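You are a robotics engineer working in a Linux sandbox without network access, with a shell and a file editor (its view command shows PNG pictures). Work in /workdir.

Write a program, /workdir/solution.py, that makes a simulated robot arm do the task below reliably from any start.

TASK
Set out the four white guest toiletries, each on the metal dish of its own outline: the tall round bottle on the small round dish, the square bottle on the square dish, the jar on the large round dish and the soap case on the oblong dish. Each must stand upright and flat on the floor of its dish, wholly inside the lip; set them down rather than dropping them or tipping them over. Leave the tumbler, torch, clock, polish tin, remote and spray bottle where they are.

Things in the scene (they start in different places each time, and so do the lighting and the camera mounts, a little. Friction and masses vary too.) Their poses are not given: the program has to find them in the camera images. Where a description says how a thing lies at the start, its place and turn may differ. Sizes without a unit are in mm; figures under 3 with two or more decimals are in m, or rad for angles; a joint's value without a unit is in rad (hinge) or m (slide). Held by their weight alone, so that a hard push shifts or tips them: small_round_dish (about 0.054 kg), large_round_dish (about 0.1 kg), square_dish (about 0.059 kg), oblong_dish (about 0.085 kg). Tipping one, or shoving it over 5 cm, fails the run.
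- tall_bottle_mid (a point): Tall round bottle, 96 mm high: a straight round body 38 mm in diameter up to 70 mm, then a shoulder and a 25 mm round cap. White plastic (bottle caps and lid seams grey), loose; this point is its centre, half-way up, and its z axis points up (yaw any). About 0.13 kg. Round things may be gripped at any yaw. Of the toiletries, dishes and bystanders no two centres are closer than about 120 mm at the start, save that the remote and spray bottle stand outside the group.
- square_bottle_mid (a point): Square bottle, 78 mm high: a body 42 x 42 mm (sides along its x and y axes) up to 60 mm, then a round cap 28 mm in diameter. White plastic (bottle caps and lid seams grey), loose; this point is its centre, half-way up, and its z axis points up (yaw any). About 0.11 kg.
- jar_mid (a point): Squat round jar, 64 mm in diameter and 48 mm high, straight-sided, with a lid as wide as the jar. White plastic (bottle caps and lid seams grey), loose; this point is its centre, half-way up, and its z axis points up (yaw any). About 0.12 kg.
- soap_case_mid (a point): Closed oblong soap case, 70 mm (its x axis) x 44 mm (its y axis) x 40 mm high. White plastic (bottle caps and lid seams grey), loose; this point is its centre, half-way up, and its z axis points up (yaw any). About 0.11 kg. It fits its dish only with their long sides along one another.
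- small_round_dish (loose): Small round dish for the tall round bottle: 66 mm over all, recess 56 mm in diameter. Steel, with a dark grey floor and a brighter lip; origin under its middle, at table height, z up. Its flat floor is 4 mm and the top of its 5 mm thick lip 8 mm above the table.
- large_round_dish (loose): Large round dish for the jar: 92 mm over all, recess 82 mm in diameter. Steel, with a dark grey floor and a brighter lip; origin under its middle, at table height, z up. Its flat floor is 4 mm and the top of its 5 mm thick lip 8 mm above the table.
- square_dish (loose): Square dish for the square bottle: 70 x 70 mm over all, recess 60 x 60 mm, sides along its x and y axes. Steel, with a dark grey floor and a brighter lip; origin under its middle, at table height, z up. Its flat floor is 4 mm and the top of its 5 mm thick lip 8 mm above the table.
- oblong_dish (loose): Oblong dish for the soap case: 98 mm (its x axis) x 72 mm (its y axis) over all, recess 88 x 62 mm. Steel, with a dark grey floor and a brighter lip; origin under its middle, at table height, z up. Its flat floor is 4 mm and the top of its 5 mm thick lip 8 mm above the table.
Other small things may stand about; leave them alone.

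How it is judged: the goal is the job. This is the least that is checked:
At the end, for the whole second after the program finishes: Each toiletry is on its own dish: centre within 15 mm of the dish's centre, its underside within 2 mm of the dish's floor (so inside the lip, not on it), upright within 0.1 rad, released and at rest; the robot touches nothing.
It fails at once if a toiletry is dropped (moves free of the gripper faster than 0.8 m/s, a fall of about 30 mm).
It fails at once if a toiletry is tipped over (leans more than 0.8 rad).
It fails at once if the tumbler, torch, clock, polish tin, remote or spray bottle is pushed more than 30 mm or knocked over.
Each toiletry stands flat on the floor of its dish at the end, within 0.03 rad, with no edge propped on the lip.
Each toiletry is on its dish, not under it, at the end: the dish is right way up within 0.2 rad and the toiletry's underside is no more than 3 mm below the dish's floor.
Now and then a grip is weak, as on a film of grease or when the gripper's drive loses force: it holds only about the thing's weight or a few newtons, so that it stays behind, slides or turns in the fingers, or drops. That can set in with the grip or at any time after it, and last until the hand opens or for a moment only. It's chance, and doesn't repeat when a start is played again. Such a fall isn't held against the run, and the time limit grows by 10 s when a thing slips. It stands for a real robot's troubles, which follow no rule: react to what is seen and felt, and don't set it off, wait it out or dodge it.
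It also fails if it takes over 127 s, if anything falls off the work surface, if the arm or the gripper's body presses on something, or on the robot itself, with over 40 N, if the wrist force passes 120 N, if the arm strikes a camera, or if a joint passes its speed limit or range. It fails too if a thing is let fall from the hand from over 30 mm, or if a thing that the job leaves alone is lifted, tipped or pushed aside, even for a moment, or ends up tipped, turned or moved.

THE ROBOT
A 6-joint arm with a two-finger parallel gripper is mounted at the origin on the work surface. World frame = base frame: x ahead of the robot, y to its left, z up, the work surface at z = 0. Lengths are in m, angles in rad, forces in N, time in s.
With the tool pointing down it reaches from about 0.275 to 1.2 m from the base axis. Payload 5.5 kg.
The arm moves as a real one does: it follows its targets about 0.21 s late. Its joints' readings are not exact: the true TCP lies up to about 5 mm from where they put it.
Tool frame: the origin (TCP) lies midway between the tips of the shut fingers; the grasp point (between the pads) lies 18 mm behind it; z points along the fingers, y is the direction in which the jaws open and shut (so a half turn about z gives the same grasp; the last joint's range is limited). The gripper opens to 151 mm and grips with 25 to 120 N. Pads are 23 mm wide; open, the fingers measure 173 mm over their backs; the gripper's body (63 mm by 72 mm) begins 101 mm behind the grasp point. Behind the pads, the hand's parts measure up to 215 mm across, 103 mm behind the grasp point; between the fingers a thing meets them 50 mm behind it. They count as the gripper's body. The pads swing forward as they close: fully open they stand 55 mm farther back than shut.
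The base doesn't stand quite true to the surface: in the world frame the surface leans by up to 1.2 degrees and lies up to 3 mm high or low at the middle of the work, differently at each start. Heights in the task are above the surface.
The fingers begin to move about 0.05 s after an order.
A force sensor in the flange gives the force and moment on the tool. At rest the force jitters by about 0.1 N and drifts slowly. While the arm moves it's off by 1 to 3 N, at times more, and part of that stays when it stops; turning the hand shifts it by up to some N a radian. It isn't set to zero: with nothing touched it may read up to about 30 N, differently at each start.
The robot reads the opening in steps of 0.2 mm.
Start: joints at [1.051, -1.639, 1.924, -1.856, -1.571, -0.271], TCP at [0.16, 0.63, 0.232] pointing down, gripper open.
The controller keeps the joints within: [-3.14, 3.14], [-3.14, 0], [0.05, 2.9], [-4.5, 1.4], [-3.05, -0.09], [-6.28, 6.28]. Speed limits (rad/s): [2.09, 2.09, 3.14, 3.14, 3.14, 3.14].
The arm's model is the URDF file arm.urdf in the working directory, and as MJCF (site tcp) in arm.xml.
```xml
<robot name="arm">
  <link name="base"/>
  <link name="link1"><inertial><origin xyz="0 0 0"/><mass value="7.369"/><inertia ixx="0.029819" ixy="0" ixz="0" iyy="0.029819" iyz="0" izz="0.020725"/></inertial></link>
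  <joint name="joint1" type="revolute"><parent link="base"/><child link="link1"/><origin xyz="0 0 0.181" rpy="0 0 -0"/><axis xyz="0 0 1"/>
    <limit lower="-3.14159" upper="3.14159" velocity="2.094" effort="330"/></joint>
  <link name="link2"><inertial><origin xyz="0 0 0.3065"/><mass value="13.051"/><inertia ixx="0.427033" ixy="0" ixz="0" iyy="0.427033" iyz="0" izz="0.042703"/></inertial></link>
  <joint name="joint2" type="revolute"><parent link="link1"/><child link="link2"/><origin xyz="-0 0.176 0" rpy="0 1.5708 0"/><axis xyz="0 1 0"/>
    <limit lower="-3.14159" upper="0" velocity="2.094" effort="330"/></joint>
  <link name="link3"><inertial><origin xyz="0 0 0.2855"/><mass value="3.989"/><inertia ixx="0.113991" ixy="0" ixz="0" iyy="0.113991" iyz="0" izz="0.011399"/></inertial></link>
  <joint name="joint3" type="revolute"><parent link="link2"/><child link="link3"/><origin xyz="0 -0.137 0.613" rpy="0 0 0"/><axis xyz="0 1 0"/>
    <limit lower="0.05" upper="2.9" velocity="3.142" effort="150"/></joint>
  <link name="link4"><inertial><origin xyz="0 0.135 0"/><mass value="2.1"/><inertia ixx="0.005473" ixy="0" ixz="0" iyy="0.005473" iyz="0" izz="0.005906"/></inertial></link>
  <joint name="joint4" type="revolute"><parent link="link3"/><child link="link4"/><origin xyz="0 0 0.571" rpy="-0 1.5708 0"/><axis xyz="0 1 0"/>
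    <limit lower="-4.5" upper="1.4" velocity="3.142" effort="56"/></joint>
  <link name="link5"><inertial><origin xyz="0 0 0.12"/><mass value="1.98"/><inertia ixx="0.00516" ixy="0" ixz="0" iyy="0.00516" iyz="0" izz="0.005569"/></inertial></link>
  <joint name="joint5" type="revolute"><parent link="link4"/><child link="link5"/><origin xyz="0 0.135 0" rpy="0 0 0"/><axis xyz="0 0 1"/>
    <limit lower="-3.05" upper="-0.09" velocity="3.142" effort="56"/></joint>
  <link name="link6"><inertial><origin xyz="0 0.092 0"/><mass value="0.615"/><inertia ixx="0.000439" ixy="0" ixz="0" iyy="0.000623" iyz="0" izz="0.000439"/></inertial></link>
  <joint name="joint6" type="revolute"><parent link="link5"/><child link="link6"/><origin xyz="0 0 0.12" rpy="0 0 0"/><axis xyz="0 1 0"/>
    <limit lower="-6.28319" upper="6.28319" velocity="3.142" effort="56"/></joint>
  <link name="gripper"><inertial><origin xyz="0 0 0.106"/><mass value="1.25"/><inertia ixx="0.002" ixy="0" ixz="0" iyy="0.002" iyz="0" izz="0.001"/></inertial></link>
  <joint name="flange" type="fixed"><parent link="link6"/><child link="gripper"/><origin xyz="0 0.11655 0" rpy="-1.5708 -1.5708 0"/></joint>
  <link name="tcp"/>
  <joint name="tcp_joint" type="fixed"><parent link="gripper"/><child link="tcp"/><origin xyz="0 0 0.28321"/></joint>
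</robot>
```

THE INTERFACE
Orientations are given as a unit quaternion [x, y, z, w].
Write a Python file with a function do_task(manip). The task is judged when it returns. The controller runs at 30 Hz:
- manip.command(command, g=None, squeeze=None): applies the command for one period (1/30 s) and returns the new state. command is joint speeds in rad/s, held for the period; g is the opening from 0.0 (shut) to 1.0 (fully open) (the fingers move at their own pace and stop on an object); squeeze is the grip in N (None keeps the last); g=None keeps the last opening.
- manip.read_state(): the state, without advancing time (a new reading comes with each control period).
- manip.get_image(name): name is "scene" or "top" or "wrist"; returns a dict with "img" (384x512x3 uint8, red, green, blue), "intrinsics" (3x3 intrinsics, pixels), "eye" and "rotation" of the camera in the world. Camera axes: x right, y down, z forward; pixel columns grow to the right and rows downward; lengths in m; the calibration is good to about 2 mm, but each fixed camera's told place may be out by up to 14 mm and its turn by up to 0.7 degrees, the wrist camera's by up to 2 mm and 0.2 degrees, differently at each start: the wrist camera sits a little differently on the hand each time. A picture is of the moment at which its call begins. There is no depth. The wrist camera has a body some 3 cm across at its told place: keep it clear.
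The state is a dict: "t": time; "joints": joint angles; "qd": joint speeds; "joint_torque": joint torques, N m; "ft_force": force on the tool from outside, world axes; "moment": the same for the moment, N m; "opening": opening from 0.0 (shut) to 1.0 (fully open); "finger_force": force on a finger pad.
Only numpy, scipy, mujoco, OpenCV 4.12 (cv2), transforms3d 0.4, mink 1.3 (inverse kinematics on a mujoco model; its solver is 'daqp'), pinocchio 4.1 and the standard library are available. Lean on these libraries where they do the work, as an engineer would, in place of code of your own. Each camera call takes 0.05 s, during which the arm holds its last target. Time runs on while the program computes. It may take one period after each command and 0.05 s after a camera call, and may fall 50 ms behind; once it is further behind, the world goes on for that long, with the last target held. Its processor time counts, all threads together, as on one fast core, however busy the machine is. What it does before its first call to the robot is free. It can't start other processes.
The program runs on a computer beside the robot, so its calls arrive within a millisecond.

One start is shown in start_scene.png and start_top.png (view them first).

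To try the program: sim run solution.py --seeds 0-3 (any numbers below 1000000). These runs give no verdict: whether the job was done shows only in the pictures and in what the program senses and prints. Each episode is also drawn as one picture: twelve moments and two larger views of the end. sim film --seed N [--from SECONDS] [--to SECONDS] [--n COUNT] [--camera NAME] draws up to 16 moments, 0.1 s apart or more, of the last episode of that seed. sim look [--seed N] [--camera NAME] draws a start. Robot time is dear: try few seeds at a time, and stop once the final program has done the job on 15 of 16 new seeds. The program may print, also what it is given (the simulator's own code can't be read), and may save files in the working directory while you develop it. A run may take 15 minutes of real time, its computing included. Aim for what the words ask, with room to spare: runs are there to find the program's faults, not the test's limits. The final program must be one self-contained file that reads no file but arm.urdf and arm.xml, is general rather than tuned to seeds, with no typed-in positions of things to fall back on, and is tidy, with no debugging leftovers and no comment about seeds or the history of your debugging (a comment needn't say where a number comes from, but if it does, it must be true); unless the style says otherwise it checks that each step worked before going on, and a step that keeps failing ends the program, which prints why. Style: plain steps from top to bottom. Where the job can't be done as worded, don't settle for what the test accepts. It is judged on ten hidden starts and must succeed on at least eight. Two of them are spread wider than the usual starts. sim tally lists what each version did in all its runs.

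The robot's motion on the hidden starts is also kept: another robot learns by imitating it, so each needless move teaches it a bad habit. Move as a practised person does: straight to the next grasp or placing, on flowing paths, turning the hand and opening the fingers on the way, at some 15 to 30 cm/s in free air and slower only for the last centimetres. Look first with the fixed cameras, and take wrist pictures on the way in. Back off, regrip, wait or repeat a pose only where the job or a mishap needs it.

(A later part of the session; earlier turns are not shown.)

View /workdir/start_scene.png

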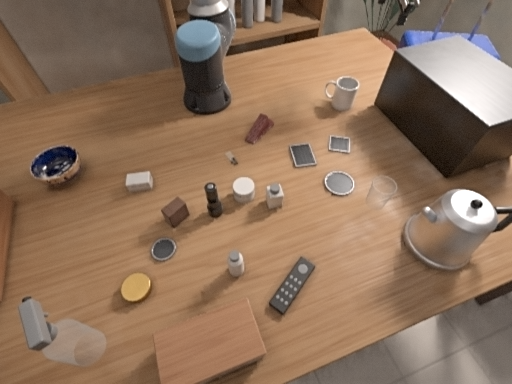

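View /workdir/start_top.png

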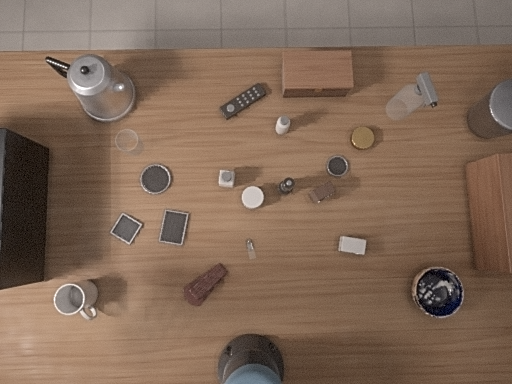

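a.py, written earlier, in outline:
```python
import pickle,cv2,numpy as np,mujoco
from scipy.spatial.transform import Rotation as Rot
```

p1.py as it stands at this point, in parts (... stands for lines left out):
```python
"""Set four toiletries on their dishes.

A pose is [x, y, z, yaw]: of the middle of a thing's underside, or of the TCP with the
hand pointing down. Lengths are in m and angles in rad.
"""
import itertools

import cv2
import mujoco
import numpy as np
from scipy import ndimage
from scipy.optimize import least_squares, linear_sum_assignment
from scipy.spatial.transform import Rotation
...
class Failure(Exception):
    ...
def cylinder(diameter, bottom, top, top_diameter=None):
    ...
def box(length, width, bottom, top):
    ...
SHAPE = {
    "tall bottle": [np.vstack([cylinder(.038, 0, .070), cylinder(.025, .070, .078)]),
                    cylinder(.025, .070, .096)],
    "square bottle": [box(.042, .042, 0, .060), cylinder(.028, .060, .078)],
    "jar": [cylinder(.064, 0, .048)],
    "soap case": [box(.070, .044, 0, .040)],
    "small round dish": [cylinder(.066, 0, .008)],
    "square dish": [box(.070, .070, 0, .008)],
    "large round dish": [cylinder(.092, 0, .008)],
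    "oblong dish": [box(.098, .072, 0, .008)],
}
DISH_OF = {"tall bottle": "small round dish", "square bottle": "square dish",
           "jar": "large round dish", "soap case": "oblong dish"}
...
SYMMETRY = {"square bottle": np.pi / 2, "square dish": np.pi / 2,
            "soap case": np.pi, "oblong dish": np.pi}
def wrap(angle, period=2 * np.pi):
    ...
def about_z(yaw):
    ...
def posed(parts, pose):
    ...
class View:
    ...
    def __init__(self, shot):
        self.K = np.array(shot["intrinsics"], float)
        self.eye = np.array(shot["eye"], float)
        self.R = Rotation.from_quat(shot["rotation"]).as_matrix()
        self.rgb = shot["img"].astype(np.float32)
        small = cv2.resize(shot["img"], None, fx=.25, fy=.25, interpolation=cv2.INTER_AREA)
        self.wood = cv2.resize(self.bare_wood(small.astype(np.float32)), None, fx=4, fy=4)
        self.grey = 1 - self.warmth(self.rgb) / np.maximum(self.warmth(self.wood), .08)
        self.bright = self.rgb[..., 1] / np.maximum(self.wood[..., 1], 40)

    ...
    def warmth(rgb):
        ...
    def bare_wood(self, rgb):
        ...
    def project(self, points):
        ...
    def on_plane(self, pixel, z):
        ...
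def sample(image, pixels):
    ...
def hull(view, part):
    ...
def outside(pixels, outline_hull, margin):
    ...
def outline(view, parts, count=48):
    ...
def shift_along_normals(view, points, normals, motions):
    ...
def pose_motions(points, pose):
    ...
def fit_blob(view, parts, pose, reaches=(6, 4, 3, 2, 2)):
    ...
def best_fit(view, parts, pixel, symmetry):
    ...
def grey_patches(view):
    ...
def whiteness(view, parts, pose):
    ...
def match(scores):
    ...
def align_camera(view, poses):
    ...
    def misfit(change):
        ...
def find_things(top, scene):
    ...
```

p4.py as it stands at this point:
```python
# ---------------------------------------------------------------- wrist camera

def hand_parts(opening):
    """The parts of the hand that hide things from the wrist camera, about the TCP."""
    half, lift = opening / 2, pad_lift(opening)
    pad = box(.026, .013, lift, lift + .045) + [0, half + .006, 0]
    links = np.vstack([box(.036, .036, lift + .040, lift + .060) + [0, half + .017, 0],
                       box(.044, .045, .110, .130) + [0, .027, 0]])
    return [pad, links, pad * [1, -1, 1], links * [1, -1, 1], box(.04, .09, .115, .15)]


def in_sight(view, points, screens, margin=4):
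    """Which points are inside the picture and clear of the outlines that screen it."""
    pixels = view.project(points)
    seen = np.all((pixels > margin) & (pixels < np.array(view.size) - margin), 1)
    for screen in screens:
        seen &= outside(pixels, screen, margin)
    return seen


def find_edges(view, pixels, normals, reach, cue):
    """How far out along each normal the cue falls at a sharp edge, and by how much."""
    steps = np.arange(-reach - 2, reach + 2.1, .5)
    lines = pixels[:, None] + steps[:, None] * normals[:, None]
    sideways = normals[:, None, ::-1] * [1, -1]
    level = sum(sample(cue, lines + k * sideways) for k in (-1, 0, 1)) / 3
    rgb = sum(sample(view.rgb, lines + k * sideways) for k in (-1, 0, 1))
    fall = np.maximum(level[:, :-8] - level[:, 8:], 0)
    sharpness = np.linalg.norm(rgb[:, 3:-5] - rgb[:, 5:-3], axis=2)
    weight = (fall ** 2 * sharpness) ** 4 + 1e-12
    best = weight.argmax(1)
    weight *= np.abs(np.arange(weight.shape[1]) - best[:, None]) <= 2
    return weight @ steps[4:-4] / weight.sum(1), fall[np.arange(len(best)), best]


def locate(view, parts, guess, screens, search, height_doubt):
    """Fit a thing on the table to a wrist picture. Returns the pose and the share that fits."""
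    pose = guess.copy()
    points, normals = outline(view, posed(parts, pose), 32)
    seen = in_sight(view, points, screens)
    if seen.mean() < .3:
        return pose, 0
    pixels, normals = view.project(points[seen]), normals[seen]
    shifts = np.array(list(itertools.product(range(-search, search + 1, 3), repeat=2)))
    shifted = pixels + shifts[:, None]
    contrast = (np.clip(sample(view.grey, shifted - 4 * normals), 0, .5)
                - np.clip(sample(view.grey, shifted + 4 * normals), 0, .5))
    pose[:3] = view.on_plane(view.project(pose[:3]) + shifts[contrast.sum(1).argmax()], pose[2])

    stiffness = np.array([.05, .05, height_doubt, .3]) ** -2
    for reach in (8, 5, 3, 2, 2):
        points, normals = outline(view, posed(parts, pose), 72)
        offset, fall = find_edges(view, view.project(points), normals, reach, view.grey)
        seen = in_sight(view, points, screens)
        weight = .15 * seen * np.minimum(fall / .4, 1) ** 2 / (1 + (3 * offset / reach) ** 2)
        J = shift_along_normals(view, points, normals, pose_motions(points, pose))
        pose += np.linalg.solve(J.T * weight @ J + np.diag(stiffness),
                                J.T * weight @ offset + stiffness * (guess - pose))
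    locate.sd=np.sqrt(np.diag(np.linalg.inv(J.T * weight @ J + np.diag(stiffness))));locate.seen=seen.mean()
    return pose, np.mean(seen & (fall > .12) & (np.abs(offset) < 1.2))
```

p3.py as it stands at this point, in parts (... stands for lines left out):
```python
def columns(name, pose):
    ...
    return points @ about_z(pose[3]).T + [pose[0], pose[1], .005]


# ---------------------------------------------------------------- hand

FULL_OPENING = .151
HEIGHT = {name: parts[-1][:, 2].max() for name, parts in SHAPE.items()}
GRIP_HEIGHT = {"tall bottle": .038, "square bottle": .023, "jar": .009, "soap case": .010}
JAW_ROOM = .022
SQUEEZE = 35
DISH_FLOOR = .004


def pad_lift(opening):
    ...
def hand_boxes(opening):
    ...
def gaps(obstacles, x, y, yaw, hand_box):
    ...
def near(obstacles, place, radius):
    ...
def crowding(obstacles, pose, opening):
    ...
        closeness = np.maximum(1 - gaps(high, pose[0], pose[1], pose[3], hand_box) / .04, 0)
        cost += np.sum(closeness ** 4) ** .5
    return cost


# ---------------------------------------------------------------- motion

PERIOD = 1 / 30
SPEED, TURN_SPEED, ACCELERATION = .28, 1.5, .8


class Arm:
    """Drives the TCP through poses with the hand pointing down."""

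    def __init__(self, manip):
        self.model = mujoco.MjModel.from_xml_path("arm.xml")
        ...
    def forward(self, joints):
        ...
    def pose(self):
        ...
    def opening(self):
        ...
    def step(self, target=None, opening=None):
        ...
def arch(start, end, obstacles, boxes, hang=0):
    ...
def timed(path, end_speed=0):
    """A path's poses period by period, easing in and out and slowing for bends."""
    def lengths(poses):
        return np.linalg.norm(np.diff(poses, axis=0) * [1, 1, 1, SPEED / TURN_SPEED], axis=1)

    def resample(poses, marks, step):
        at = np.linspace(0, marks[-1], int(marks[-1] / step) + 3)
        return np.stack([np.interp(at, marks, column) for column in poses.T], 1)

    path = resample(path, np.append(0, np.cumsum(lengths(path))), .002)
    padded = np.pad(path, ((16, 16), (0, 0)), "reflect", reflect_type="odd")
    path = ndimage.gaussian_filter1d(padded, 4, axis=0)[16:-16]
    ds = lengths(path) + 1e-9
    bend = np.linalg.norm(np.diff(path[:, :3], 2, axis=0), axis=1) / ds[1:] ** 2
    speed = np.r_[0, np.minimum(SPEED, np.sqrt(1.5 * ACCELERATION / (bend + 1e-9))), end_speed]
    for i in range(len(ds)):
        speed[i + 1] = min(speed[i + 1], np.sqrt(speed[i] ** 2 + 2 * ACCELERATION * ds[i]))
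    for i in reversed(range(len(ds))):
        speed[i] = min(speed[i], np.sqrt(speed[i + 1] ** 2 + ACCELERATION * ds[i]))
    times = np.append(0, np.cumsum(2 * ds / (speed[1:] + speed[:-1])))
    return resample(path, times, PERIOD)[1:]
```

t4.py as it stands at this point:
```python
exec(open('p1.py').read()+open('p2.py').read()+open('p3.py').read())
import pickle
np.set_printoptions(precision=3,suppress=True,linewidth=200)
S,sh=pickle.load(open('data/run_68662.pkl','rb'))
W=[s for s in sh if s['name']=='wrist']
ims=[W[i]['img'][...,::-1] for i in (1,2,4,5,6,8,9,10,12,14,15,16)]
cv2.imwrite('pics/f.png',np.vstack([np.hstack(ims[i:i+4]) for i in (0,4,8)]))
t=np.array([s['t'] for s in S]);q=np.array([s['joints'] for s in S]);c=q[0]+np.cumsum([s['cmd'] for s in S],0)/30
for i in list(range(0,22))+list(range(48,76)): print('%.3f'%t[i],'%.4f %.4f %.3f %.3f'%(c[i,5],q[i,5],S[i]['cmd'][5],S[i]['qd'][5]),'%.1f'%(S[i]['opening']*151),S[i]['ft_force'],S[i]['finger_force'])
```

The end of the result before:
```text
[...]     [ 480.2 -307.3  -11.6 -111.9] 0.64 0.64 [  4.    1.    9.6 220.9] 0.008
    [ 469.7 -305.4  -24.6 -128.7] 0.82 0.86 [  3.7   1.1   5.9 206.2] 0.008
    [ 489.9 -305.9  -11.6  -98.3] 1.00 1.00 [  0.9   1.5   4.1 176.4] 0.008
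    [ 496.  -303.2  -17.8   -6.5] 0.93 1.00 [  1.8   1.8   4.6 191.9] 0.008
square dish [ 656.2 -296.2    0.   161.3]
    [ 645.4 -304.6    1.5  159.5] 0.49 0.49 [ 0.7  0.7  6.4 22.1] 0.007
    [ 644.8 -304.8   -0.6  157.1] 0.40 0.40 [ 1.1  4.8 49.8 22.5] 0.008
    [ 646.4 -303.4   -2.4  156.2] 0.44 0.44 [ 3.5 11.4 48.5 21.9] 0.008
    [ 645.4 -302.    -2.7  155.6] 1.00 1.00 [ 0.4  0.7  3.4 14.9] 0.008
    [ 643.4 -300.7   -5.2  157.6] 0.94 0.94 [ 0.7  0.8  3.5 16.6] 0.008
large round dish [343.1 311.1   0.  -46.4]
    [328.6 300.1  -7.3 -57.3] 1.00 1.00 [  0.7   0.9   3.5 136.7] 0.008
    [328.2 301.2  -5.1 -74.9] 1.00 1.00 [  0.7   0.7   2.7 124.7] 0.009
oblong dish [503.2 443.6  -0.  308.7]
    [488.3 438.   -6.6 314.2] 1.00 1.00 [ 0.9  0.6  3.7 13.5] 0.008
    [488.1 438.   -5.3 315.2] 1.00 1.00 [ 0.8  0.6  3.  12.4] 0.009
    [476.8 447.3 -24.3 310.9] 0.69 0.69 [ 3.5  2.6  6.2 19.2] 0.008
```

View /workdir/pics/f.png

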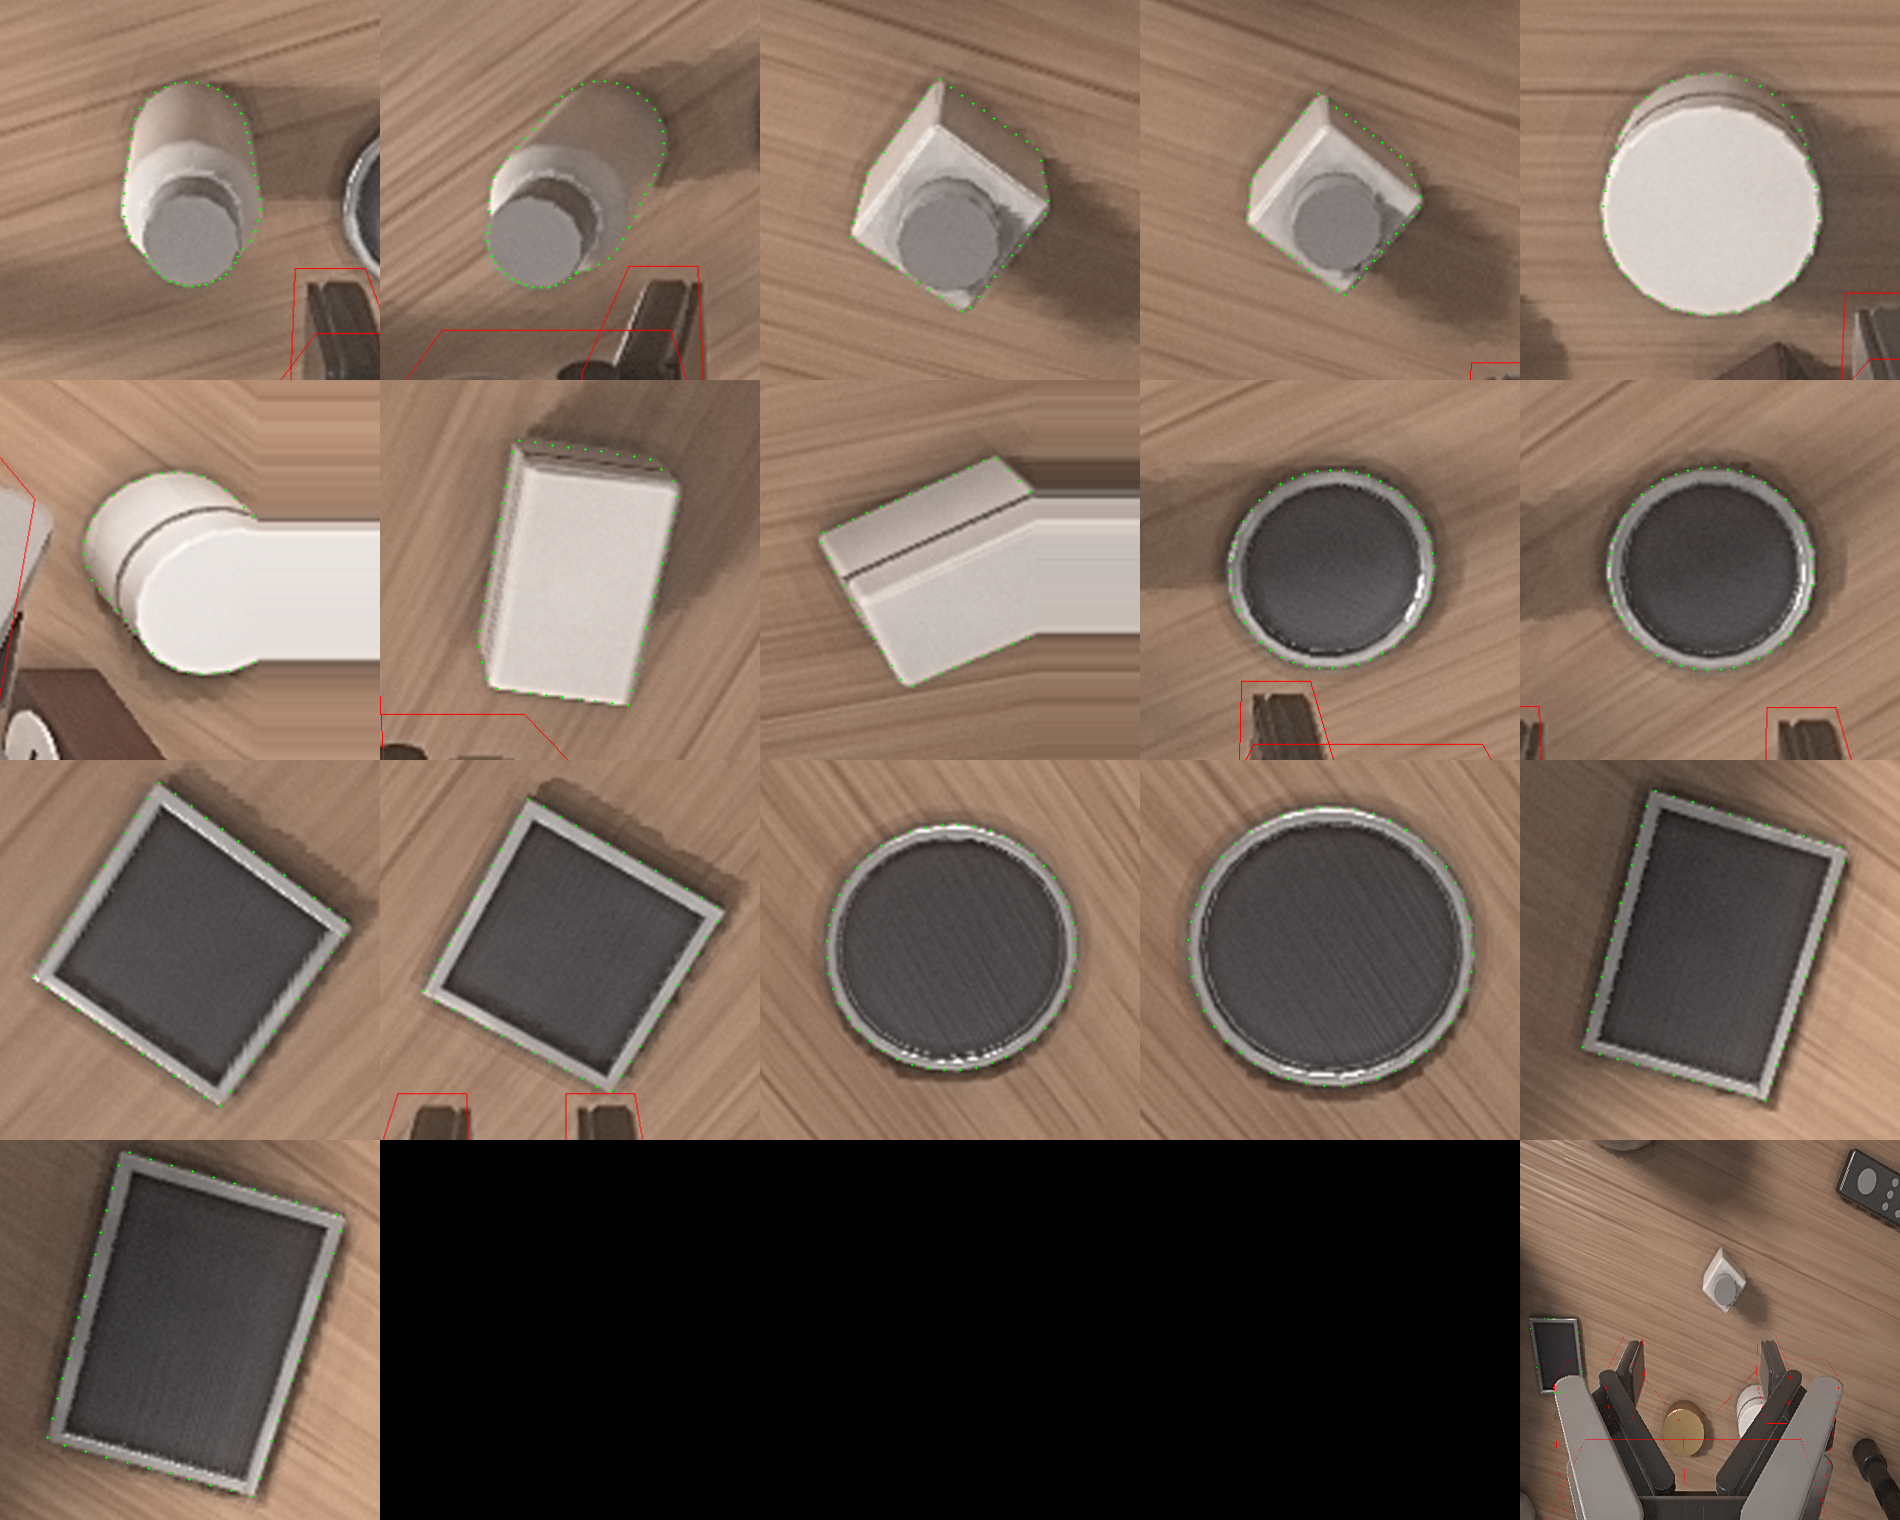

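```bash
cd /workdir; python - <<'E'
def sub(f,*pairs):
    s=open(f).read()
    for a,b in pairs:
        assert a in s,a
        s=s.replace(a,b)
    open(f,'w').write(s)
sub('p1.py',('''        small = cv2''','''        self.size = self.rgb.shape[1::-1]
        small = cv2'''))
sub('p4.py',('lift + .040, lift + .060','lift + .047, lift + .065'),('box(.04, .09, .115, .15)','box(.04, .09, .13, .15)'),('box(.044, .045, .110, .130) + [0, .027, 0]','box(.044, .045, .120, .135) + [0, .029, 0]'))
sub('p3.py',('"tall bottle": .038, "square bottle": .023, "jar": .009, "soap case": .010','"tall bottle": .040, "square bottle": .024, "jar": .010, "soap case": .012'),
('''    return resample(path, times, PERIOD)[1:]
''','''    poses = resample(path, times, PERIOD)
    rates = ndimage.gaussian_filter1d(np.gradient(poses, PERIOD, axis=0), 1.5, axis=0)
    rates[:3] *= [[0], [.5], [.8]]
    rates[-3:] *= [[.8], [.5], [0]]
    return poses + LEAD * rates
'''),('PERIOD = 1 / 30\n','PERIOD = 1 / 30\nLEAD = .11  # s by which targets run ahead, so that the lagging arm does not cut corners\n'))
E
cat > p5.py <<'E'
# ---------------------------------------------------------------- the table

class Table:
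    """What is known of the things. Obstacles and `mapped` poses are as the top camera has
    them; `measured` poses come from the wrist camera and are the ones the hand goes to."""

    def __init__(self, manip):
        self.top, self.scene = View(manip.get_image("top")), View(manip.get_image("scene"))
        self.mapped = find_things(self.top, self.scene)
        missing = [name for name in SHAPE if name not in self.mapped]
        if missing:
            raise Failure("the fixed cameras do not show the " + ", ".join(missing))
        self.clutter = find_obstacles(self.top, self.scene, self.mapped)
        self.measured = {}
        self.places, self.errors = [], []

    def map_error(self, place):
        """The top camera's error and the table's height at a place, as a plane through those met."""
        def terms(p):
            return np.array([1, 2 * (p[0] - .5), 2 * p[1]])
        A = np.reshape([terms(p) for p in self.places], (-1, 3))
        errors = np.reshape(self.errors, (-1, 4))
        return np.array([terms(place) @ np.linalg.solve(A.T @ A + np.diag(ridge), A.T @ error)
                         for error, ridge in zip(errors.T, ([.05, .5, .5], [.05, .5, .5], [1, .7, .7]))] + [0])

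    def pose(self, name):
        return self.measured.get(name, self.mapped[name] + self.map_error(self.mapped[name]))

    def learn_error(self, name):
        self.places.append(self.mapped[name])
        self.errors.append(self.measured[name] - self.mapped[name])

    def obstacles(self, *but):
        return np.vstack([self.clutter] + [columns(name, self.mapped[name])
                                           for name in DISH_OF if name not in but])


def width(name, turn):
    """A toiletry's width between the jaws, the hand being turned by so much from its x axis."""
    return np.ptp(SHAPE[name][0] @ about_z(turn)[:, 1])


def choose_grip(name, pose, dish_pose, obstacles, hand_yaw):
    """The cost and the hand's yaws at the toiletry and at its dish: clear, with little turning."""
    def options(place):
        step = np.pi / 2 if name in SYMMETRY else np.pi / 12
        nearest = hand_yaw + (wrap(place[3] - hand_yaw, step) if name in SYMMETRY else 0)
        close = near(obstacles, place, .16)
        found = []
        for yaw in nearest + np.arange(0, 2 * np.pi - .01, step):
            cost = crowding(close, [*place[:2], GRIP_HEIGHT[name], yaw],
                            width(name, yaw - place[3]) + JAW_ROOM)
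            found += [(y, cost, width(name, yaw - place[3]))
                      for y in (yaw, yaw - 2 * np.pi) if abs(y) < 4.3]
        return np.array(found).T

    yaw_a, cost_a, width_a = options(pose)[:, :, None]
    yaw_b, cost_b, width_b = options(dish_pose)[:, None, :]
    cost = (cost_a + cost_b + .15 * ((yaw_a - hand_yaw) ** 2 + (yaw_b - yaw_a) ** 2)
            + 40 * width_a + 1e3 * (np.abs(width_a - width_b) > .005))
    i, j = np.unravel_index(cost.argmin(), cost.shape)
    choose_grip.dbg=(cost_a[i,0],cost_b[0,j])
    return cost[i, j], yaw_a[i, 0], yaw_b[0, j]


def choose_order(table, hand):
    """The order with the least empty travel in which the toiletries leave each other room."""
    @functools.cache
    def grip_cost(name, done):
        others = [columns(other, table.mapped[DISH_OF[other] if other in done else other])
                  for other in DISH_OF if other != name]
        return choose_grip(name, table.mapped[name], table.mapped[DISH_OF[name]],
                           np.vstack([table.clutter] + others), 0)[0]

    def cost(order):
        stops = [hand] + [table.mapped[DISH_OF[name]] for name in order]
        return sum(grip_cost(name, frozenset(order[:i]))
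                   + 2 * np.hypot(*(table.mapped[name] - stops[i])[:2])
                   for i, name in enumerate(order))

    return min(itertools.permutations(DISH_OF), key=cost)


# ---------------------------------------------------------------- steps

def travel(arm, path, aim, look, opening, end_speed=0, watch=lambda: None):
    """Follow a path without stopping, looking on the way in and bending its end to the aim."""
    poses = timed(path, end_speed)
    look_at = [.23, .135, .07]
    bend, bend_rate = np.zeros(4), np.zeros(4)
    arm.step(poses[0])
    began, index = arm.state["t"], 0
    while index < len(poses) - 1:
        index = min((arm.state["t"] - began) / PERIOD + 1, index + 1.5)
        bend_rate += PERIOD * (100 * (aim() - path[-1] - bend) - 18 * bend_rate)
        bend += PERIOD * bend_rate
        pose = [np.interp(index, range(len(poses)), column) for column in poses.T]
        arm.step(pose + bend, opening())
        watch()
        left = (arm.pose() - aim())[:3]
        if look_at and np.linalg.norm(left) < look_at[0] and index > len(poses) * .4:
            look_at.pop(0)
            look()


def measure(arm, table, name, load=()):
    """Update a thing's pose from a new wrist picture."""
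    hand, opening = arm.pose(), arm.opening()
    view = View(arm.manip.get_image("wrist"))
    screens = posed(hand_parts(opening) + list(load), hand)
    known = name in table.measured
    pose, fit = locate(view, SHAPE[name], table.pose(name), [hull(view, p) for p in screens],
                       12 if known else 42, .004 if known else .005)
    if name not in SYMMETRY:
        pose[3] = table.mapped[name][3]
    print('   %.2f'%arm.state['t'],name,np.round(pose*1e3,1),'%.2f %.2f'%(fit,getattr(locate,'seen',0)))
    if fit > .3:
        table.measured[name] = pose


def do_task(manip):
    arm = Arm(manip)
    table = Table(manip)
    last=None
    for name in choose_order(table, arm.target):
        dish = DISH_OF[name]
        _, yaw_a, yaw_b = choose_grip(name, table.mapped[name], table.mapped[dish], table.obstacles(name), arm.target[3])
        print(name,np.round(choose_grip.dbg,2),np.round([yaw_a,yaw_b],2),np.round(table.pose(name)*1e3,1),np.round(table.pose(dish)*1e3,1))
        grip = np.array([0, 0, GRIP_HEIGHT[name], yaw_a - table.mapped[name][3]])
        w = width(name, grip[3])
        start=arm.target.copy()
        def route(end,obstacles,boxes,hang=0):
            e0,e1=table.map_error(arm.target),table.map_error(end)
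            path=arch(arm.target-e0,end-e1,obstacles,boxes,hang)
            u=np.linalg.norm((path-path[0])[:,:2],axis=1);u/=u[-1]+1e-9
            print('    heights',np.round(path[[1,31,-2],2],3))
            return path+e0+u[:,None]*(e1-e0)
        aim = lambda: table.pose(name) + grip
        obs=table.obstacles(name)
        travel(arm, route(aim(), obs, hand_boxes(max(w + JAW_ROOM,arm.opening()))), aim, lambda: measure(arm, table, name),
               lambda: w + JAW_ROOM if arm.pose()[2] > .11 else None)
        for k in range(45):
            arm.step(arm.target+.4*(aim()-arm.target), 0 if k>1 else None)
            if arm.state['finger_force']>.7*SQUEEZE: break
        arm.step();arm.step()
        print('   grip',k,round(arm.opening()*1e3,1),arm.state['finger_force'])
        measure(arm,table,name)
        table.learn_error(name)
        put = np.array([0, 0, GRIP_HEIGHT[name]+DISH_FLOOR+.010, yaw_b - table.mapped[dish][3]])
        aim = lambda: table.pose(dish) + put
        load = posed(SHAPE[name], -grip)
        r=np.abs(load[0]).max(0)
        travel(arm, route(aim(), obs, hand_boxes(w)+[(0,r[0],r[1],-grip[2])],grip[2]), aim, lambda: measure(arm, table, dish, load), lambda: None, .02)
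        F=[]
        for k in range(60):
            arm.step(arm.target-[0,0,.02*PERIOD,0]+.3*(aim()-arm.target)*[1,1,0,1])
            F.append(arm.state['ft_force'][2])
            if F[-1]-np.median(F[:5])>4: break
        print('   touch',k,np.round((arm.pose()-aim())*1e3+[0,0,10,0],1))
        arm.step(np.r_[arm.target[:2],arm.pose()[2],arm.target[3]])
        for k in range(30):
            arm.step(None,w+JAW_ROOM)
            if arm.opening()>w+.012: break
        table.learn_error(dish)
        table.mapped[name]=table.mapped[dish]
    for p in timed(np.array([arm.target,arm.target+[0,0,.12,0]])): arm.step(p)
    manip.get_image('wrist');manip.get_image('top')
E
sed -i 's/^import itertools/import functools\nimport itertools/' p1.py
cat p[1-5].py rec.py > dev.py; sim run dev.py --seeds 0-1
```

```text
seed 0: ran (37.18 s, 0.51 s of it while the program computed)
  peaks (forces smoothed over 0.04 s; joint_speed as a share of its limit): {'wrist_N': 24.67, 'joint_speed': 0.35}
  printed:
    jar [0. 0.] [1.32 1.32] [ 632.2 -217.4    0.   -16.7] [ 561.4   81.1    0.  -235.9]
        heights [0.232 0.232 0.06 ]
       4.17 jar [ 626.3 -223.    -2.1  -16.7] 0.90 0.93
       4.59 jar [ 626.2 -222.1   -2.2  -16.7] 0.96 1.00
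       4.84 jar [ 626.4 -221.8   -1.3  -16.7] 1.00 1.00
       grip 8 63.0 38.09601545333862
       5.69 jar [ 6.273e+02 -2.219e+02 -4.000e-01 -1.670e+01] 0.46 0.46
        heights [0.07 0.16 0.07]
       6.91 large round dish [ 5.568e+02  7.690e+01 -1.000e-01 -2.359e+02] 0.00 0.46
       7.42 large round dish [ 553.3   76.     0.8 -235.9] 0.90 0.90
       7.71 large round dish [ 553.4   74.7    1.1 -235.9] 0.64 0.64
       touch 19 [-0.1  0.   0.7  0. ]
    tall bottle [0. 0.] [0.8 0.8] [ 624.6 -304.6    0.     2.2] [ 322.7  280.4    0.6 -272.7]
        heights [0.06  0.139 0.06 ]
       10.32 tall bottle [ 624.6 -304.6    0.     2.2] 0.00 0.64
       10.78 tall bottle [ 624.6 -304.6    0.     2.2] 0.00 0.64
       11.09 tall bottle [ 6.241e+02 -3.033e+02 -5.000e-01  2.200e+00] 0.80 0.92
       grip 8 36.4 36.05461074602886
       11.97 tall bottle [ 6.249e+02 -3.038e+02  1.000e-01  2.200e+00] 0.33 0.51
        heights [0.1  0.19 0.1 ]
       14.46 small round dish [ 316.1  280.4   -2.8 -272.7] 0.60 1.00
       14.94 small round dish [ 317.6  276.8   -3.8 -272.7] 0.96 1.00
       15.26 small round dish [ 317.6  275.1   -3.3 -272.7] 0.65 0.71
       touch 5 [-0.   0.3  9.6 -0. ]
    soap case [0.02 0.07] [-0.65 -1.93] [ 5.521e+02 -3.558e+02  1.000e-01  9.159e+02] [ 638.   285.1   -0.8 -355.7]
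        heights [0.091 0.165 0.06 ]
       18.64 soap case [ 551.7 -354.4   -2.8  923.6] 0.71 0.71
       19.19 soap case [ 551.2 -351.9   -3.9  922.7] 0.97 1.00
       19.48 soap case [ 550.8 -350.8   -4.8  925.9] 0.96 1.00
       grip 8 69.3 40.05966067314148
       20.32 soap case [ 549.8 -351.1   -5.9  930.5] 0.53 0.56
        heights [0.072 0.192 0.072]
       23.07 oblong dish [ 6.382e+02  2.846e+02 -3.000e-01 -3.557e+02] 0.00 0.56
       23.59 oblong dish [ 638.6  297.8    1.2 -338.4] 0.43 0.43
       23.88 oblong dish [ 637.9  296.8    3.1 -338.2] 0.50 0.50
       touch 20 [-0.1 -0.  -0.1 -0. ]
    square bottle [ 0.   12.15] [-1.68 -1.7 ] [ 438.5 -365.    -2.6 -107.3] [ 461.9  444.3    0.8 -130.2]
        heights [0.06  0.167 0.06 ]
       27.79 square bottle [ 438.5 -365.    -2.6 -107.3] 0.00 0.50
       28.31 square bottle [ 441.4 -359.8   -3.7  -90.6] 0.96 1.00
       28.59 square bottle [ 441.3 -358.8   -3.5  -90.4] 0.95 1.00
       grip 8 41.3 37.074995040893555
       29.44 square bottle [ 440.7 -358.2   -3.2  -97.2] 0.46 0.47
        heights [0.084 0.204 0.135]
       32.62 square dish [ 461.7  443.8    0.8 -130.2] 0.00 0.47
       33.17 square dish [ 462.   449.     2.6 -127.9] 0.58 0.58
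       33.46 square dish [ 461.6  448.2    4.6 -128.5] 0.60 0.60
       touch 18 [-0.1 -0.1  1.2 -0. ]
    data/run_87444.pkl
seed 1: ran (29.81 s, 0.94 s of it while the program computed)
  peaks (forces smoothed over 0.04 s; joint_speed as a share of its limit): {'wrist_N': 27.32, 'joint_speed': 0.56}
  printed:
    jar [0.07 0.  ] [2.37 2.37] [423.3 290.1  -0.   -8.1] [571.5 381.7   0.  109.2]
        heights [0.232 0.232 0.06 ]
       2.77 jar [438.1 267.5  -1.2  -8.1] 0.94 1.00
       3.23 jar [438.2 268.5  -1.2  -8.1] 0.96 1.00
       3.48 jar [438.2 268.8  -0.8  -8.1] 0.90 1.00
       grip 8 63.0 36.566753586469076
       4.33 jar [ 4.375e+02  2.676e+02 -2.000e-01 -8.100e+00] 0.42 0.47
        heights [0.07 0.14 0.07]
       5.14 large round dish [593.3 364.6  -6.5 109.2] 0.68 0.86
       5.49 large round dish [590.7 363.9  -7.2 109.2] 0.67 0.67
       5.78 large round dish [588.6 363.5  -4.5 109.2] 0.62 0.62
       touch 17 [-0.1 -0.   1.8  0. ]
    square bottle [1.02 0.  ] [-0.86 -0.67] [458.3 462.2  -2.2 711.9] [ 4.551e+02 -2.430e+01 -8.000e-01  9.010e+02]
        heights [0.06 0.13 0.06]
       8.39 square bottle [450.2 464.   -6.3 669.9] 0.97 1.00
       8.78 square bottle [448.7 465.4  -7.1 670.4] 0.56 0.57
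       9.72 square bottle [452.6 471.2  -4.7 677.6] 0.82 1.00
       grip 8 41.3 36.36546313762665
       10.68 square bottle [453.7 471.6  -2.9 670.7] 0.49 0.52
        heights [0.084 0.204 0.084]
       12.76 square dish [452.6 -21.7  -2.7 895.4] 0.60 0.60
       13.28 square dish [452.4 -19.6  -2.4 900.7] 0.83 0.83
       13.56 square dish [452.2 -19.2  -1.5 897.1] 0.60 0.60
       touch 24 [ 0.1 -0.  -2.6  0. ]
    soap case [1.56 0.  ] [-1.84 -1.15] [ 3.3440e+02 -4.1010e+02  1.0000e-01  1.3044e+03] [ 4.4500e+02 -3.2730e+02 -2.0000e-01  1.9869e+03]
        heights [0.085 0.153 0.06 ]
       16.64 soap case [ 3.3440e+02 -4.1010e+02  1.0000e-01  1.3044e+03] 0.00 0.60
       17.19 soap case [ 3.3680e+02 -4.1140e+02 -4.0000e-01  1.3019e+03] 0.88 1.00
       17.51 soap case [ 3.3730e+02 -4.1160e+02  9.0000e-01  1.3024e+03] 0.94 1.00
       grip 8 43.1 36.856698989868164
       18.36 soap case [ 338.5 -411.9    1.3 1298.8] 0.40 0.46
        heights [0.072 0.142 0.072]
       19.21 oblong dish [ 4.5100e+02 -3.2540e+02 -2.0000e-01  1.9851e+03] 0.28 0.33
       19.46 oblong dish [ 4.4770e+02 -3.2630e+02 -8.0000e-01  1.9885e+03] 0.47 0.47
       19.84 oblong dish [ 4.4630e+02 -3.2650e+02  2.0000e-01  1.9836e+03] 0.49 0.49
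       touch 21 [-0.1  0.1 -0.7  0. ]
    tall bottle [2.03 9.77] [ 0.15 -0.11] [ 5.561e+02 -2.100e+02 -3.000e-01  1.117e+02] [ 701.1   58.9   -1.5 -118. ]
        heights [0.06  0.144 0.06 ]
       22.12 tall bottle [ 554.6 -207.5   -1.1  111.7] 0.87 1.00
       22.38 tall bottle [ 553.5 -208.1   -1.4  111.7] 0.86 1.00
       22.86 tall bottle [ 552.1 -209.8   -2.7  111.7] 0.86 1.00
       grip 8 36.6 36.09045420358427
       23.77 tall bottle [ 549.9 -209.2   -4.2  111.7] 0.49 0.49
        heights [0.199 0.22  0.157]
       25.46 small round dish [ 700.7   61.4   -7.3 -118. ] 0.62 1.00
       26.01 small round dish [ 698.3   60.4   -9.4 -118. ] 0.82 0.82
       26.32 small round dish [ 697.3   60.4  -10.1 -118. ] 0.71 0.71
       touch 12 [-0.1  0.   5.3 -0. ]
    data/run_652.pkl
seed 0 drawn, picture: /workdir/pics/film_15_0.png
seed 1 drawn, picture: /workdir/pics/film_15_1.png
2 run
```

```bash
cd /workdir; cat > show.py <<'E'
import sys,pickle,cv2,numpy as np
S,sh=pickle.load(open(f'data/run_{sys.argv[1]}.pkl','rb'))
a,b=(float(x) for x in sys.argv[2:4])
ims=[]
for s in sh:
    if a<=s['state']['t']<=b:
        im=s['img'][...,::-1].copy();cv2.putText(im,'%.2f'%s['state']['t'],(5,20),0,.7,(0,255,255),2);ims.append(im)
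ims+=[ims[0]*0]*(-len(ims)%4)
im=np.vstack([np.hstack(ims[i:i+4]) for i in range(0,len(ims),4)])
cv2.imwrite('pics/f.png',cv2.resize(im,None,fx=.8,fy=.8,interpolation=cv2.INTER_AREA))
E
cat > tr.py <<'E'
import sys,pickle,numpy as np,mujoco
np.set_printoptions(precision=1,suppress=True,linewidth=200)
m=mujoco.MjModel.from_xml_path('arm.xml');d=mujoco.MjData(m)
S,sh=pickle.load(open(f'data/run_{sys.argv[1]}.pkl','rb'))
a,b=(float(x) for x in sys.argv[2:4])
for s in S[::int(sys.argv[4]) if len(sys.argv)>4 else 1]:
    if a<=s['t']<=b:
        d.qpos[:]=s['joints'];mujoco.mj_kinematics(m,d)
        print('%.2f'%s['t'],d.site_xpos[0]*1e3,s['ft_force'],'%.1f %.1f'%(s['opening']*151,s['finger_force']))
E
python show.py 87444 5 16; python tr.py 87444 15.3 16.8;  python tr.py 87444 8.2 9.7
```

View /workdir/pics/f.png

View /workdir/pics/film_15_0.png

```text
15.34 [318.2 278.1  94.4] [  5.3   2.6 -11.7] 36.4 35.5
15.38 [317.8 278.1  88.7] [ 6.4  1.6 -9.4] 36.4 35.5
15.41 [317.7 278.1  83.7] [ 5.9  2.2 -7.9] 36.4 35.5
15.44 [317.7 277.9  79. ] [ 6.4  2.6 -8. ] 36.4 35.5
15.47 [317.7 277.7  74.5] [ 5.8  2.4 -8.3] 36.4 35.5
15.51 [317.7 277.5  70.1] [ 6.3  2.3 -8.9] 36.4 35.5
15.54 [317.6 277.2  66. ] [ 5.9  1.7 -9.2] 36.4 35.5
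15.57 [317.6 276.9  62.4] [ 6.5  1.4 -8.5] 36.4 35.5
15.61 [317.5 276.6  59.3] [ 7.3  2.7 -8.8] 36.4 35.5
15.64 [317.5 276.4  56.8] [ 8.1  2.5 -9.9] 36.4 35.5
15.68 [317.4 276.1  54.8] [ 7.5  2.8 -9.6] 36.4 35.5
15.71 [317.3 275.9  53.5] [ 7.5  3.3 -8.1] 36.4 35.5
15.74 [317.3 275.8  52.5] [ 7.3  3.  -8.3] 36.4 35.5
15.78 [317.4 275.6  51.9] [ 6.6  3.3 -8.9] 36.4 35.5
15.81 [317.4 275.5  51.3] [ 6.3  2.7 -8.4] 36.4 35.5
15.84 [317.5 275.5  50.8] [ 6.   3.1 -8.5] 36.4 35.5
15.88 [317.6 275.4  50.3] [-0.1  1.6 12.3] 36.4 37.6
15.91 [318.1 275.5  50.2] [ 0.   2.  16.3] 36.4 38.0
15.94 [318.6 275.6  50.2] [-0.   2.  19.2] 36.4 38.4
15.97 [318.7 275.6  50.2] [ 6.7  4.2 -7.1] 37.8 4.9
16.01 [318.2 275.4  49.8] [ 5.5  3.4 -7.1] 42.7 0.0
16.04 [317.8 275.3  49.6] [ 6.1  2.4 -7.4] 48.0 0.0
16.07 [317.7 275.2  49.6] [ 6.   3.  -7.1] 53.5 0.0
16.11 [317.6 275.2  49.7] [ 6.   2.9 -7.3] 58.5 0.0
16.14 [317.6 275.2  49.8] [ 6.3  3.2 -7.2] 59.8 0.0
16.18 [317.6 275.1  50. ] [ 6.   3.  -7.8] 60.0 0.0
16.21 [317.5 275.1  50.5] [ 6.   2.6 -8.4] 60.0 0.0
16.24 [317.4 275.1  51.4] [ 6.2  2.6 -8.2] 60.0 0.0
16.27 [317.4 275.1  53.1] [ 6.4  2.5 -8.7] 60.0 0.0
16.31 [317.3 275.   55.6] [ 5.6  1.7 -8.7] 60.0 0.0
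16.34 [317.4 275.   58.9] [ 6.4  1.7 -8.5] 60.0 0.0
16.38 [317.4 275.   63. ] [ 5.6  1.8 -9.3] 60.0 0.0
16.41 [317.5 275.   68. ] [ 5.8  2.2 -8.9] 60.0 0.0
16.44 [317.7 274.9  73.7] [ 5.3  1.9 -9.1] 60.0 0.0
16.48 [318.  274.7  80.3] [ 6.4  3.8 -9. ] 60.0 0.0
16.51 [318.4 274.1  87.6] [ 6.6  4.4 -8.2] 60.0 0.0
16.54 [319.1 273.   95.4] [ 5.5  4.7 -8.2] 60.0 0.0
16.57 [320.  271.2 103.5] [ 5.2  3.5 -7.9] 60.0 0.0
16.61 [321.2 268.6 111.7] [ 6.   4.  -7.6] 60.0 0.0
16.64 [322.8 265.2 119.6] [ 5.9  4.8 -6.5] 60.0 0.0
16.68 [324.6 260.8 127. ] [ 5.5  4.5 -5.5] 61.4 0.0
16.71 [326.6 255.7 133.8] [ 5.8  5.2 -6.4] 66.3 0.0
16.74 [328.9 250.  140. ] [ 6.2  4.4 -6.2] 71.6 0.0
16.77 [331.3 243.7 145.4] [ 5.7  3.2 -5.7] 76.8 0.0
8.22 [553.2  75.1  26.7] [ 1.8  4.4 -8.4] 63.0 37.9
8.26 [553.2  75.   26.1] [ 2.5  4.1 -8.6] 63.0 37.9
8.29 [553.3  75.   25.6] [ 2.1  4.3 -8.4] 63.0 37.9
8.32 [553.3  74.9  25. ] [ 1.9  3.3 -7.8] 63.0 37.9
8.36 [553.3  74.9  24.5] [ 1.9  3.4 -8.1] 63.0 37.9
8.39 [553.3  74.8  24. ] [ 1.7  4.  -8. ] 63.0 37.9
8.43 [553.3  74.8  23.4] [ 1.9  4.1 -8.2] 63.0 37.9
8.46 [553.3  74.8  22.8] [ 2.1  4.5 -8.2] 63.0 37.9
8.49 [553.3  74.8  22.2] [ 2.5  4.4 -8.4] 63.0 37.9
8.53 [553.3  74.7  21.6] [ 2.1  4.7 -8.8] 63.0 37.9
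8.56 [553.3  74.7  20.9] [ 2.4  4.8 -8.4] 63.0 37.9
8.59 [553.2  74.7  20.3] [ 2.4  4.6 -9.1] 63.0 37.9
8.62 [553.2  74.7  19.6] [ 2.3  3.6 -9.3] 63.0 37.9
8.66 [553.2  74.7  19. ] [ 2.   3.8 -9.2] 63.0 37.9
8.69 [553.2  74.7  18.3] [ 1.9  4.4 -8.7] 63.0 37.9
8.72 [553.2  74.7  17.7] [ 2.7  4.5 -8.4] 63.0 37.9
8.76 [553.2  74.7  17. ] [ 3.2  4.9 -8.9] 63.0 37.9
8.79 [553.2  74.7  16.3] [ 2.9  4.5 -8.9] 63.0 37.9
8.82 [553.3  74.7  15.8] [ 0.7  5.2 -3.3] 63.0 38.7
8.86 [553.4  74.7  15.2] [ 0.9  4.8 -3.6] 63.0 38.8
8.89 [553.5  74.7  14.7] [ 1.4  4.8 -4.1] 63.0 38.8
8.93 [553.4  74.7  14.5] [ 2.   4.6 -7.3] 64.4 0.0
8.96 [553.3  74.7  14.5] [ 2.2  4.4 -7.1] 69.3 0.0
8.99 [553.3  74.7  14.7] [ 2.   4.4 -6.6] 74.8 0.0
9.03 [553.3  74.7  14.9] [ 1.9  4.2 -6.8] 80.1 0.0
9.06 [553.4  74.7  15. ] [ 1.5  4.3 -7.1] 84.8 0.0
9.09 [553.4  74.7  15.2] [ 1.5  4.2 -7. ] 85.8 0.0
9.12 [553.3  74.7  15.4] [ 1.9  4.4 -7.3] 85.8 0.0
9.16 [553.3  74.7  15.9] [ 2.3  4.6 -8. ] 86.0 0.0
9.19 [553.2  74.7  16.9] [ 2.2  3.3 -8.1] 86.0 0.0
9.22 [553.1  74.7  18.5] [ 1.4  4.  -8.9] 86.0 0.0
9.26 [553.   74.7  20.9] [ 2.2  4.4 -8. ] 86.0 0.0
9.29 [553.   74.7  24.2] [ 3.3  4.1 -9.5] 86.0 0.0
9.32 [553.1  74.7  28.2] [ 2.9  5.  -9. ] 86.0 0.0
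9.36 [553.2  74.7  33.1] [ 3.2  5.7 -9.2] 86.0 0.0
9.39 [553.3  74.6  38.8] [ 0.8  4.5 -8.5] 86.0 0.0
9.43 [553.4  74.4  45.3] [ 1.8  5.  -7.5] 86.0 0.0
9.46 [553.6  74.   52.5] [ 2.3  4.1 -7.7] 86.0 0.0
9.49 [554.   73.2  60.3] [ 1.1  5.8 -8. ] 86.0 0.0
9.53 [554.4  71.9  68.5] [ 2.2  6.  -8.3] 86.0 0.0
9.56 [555.   69.9  76.9] [ 2.6  5.7 -7.8] 86.0 0.0
9.59 [555.7  67.1  85.1] [ 4.   5.5 -6. ] 86.0 0.0
9.62 [556.6  63.4  93.2] [ 4.4  6.3 -6. ] 86.0 0.0
9.66 [557.6  58.8 100.7] [ 3.2  4.3 -5.8] 86.0 0.0
9.69 [558.7  53.5 107.7] [ 3.3  5.3 -6.8] 86.0 0.0
```

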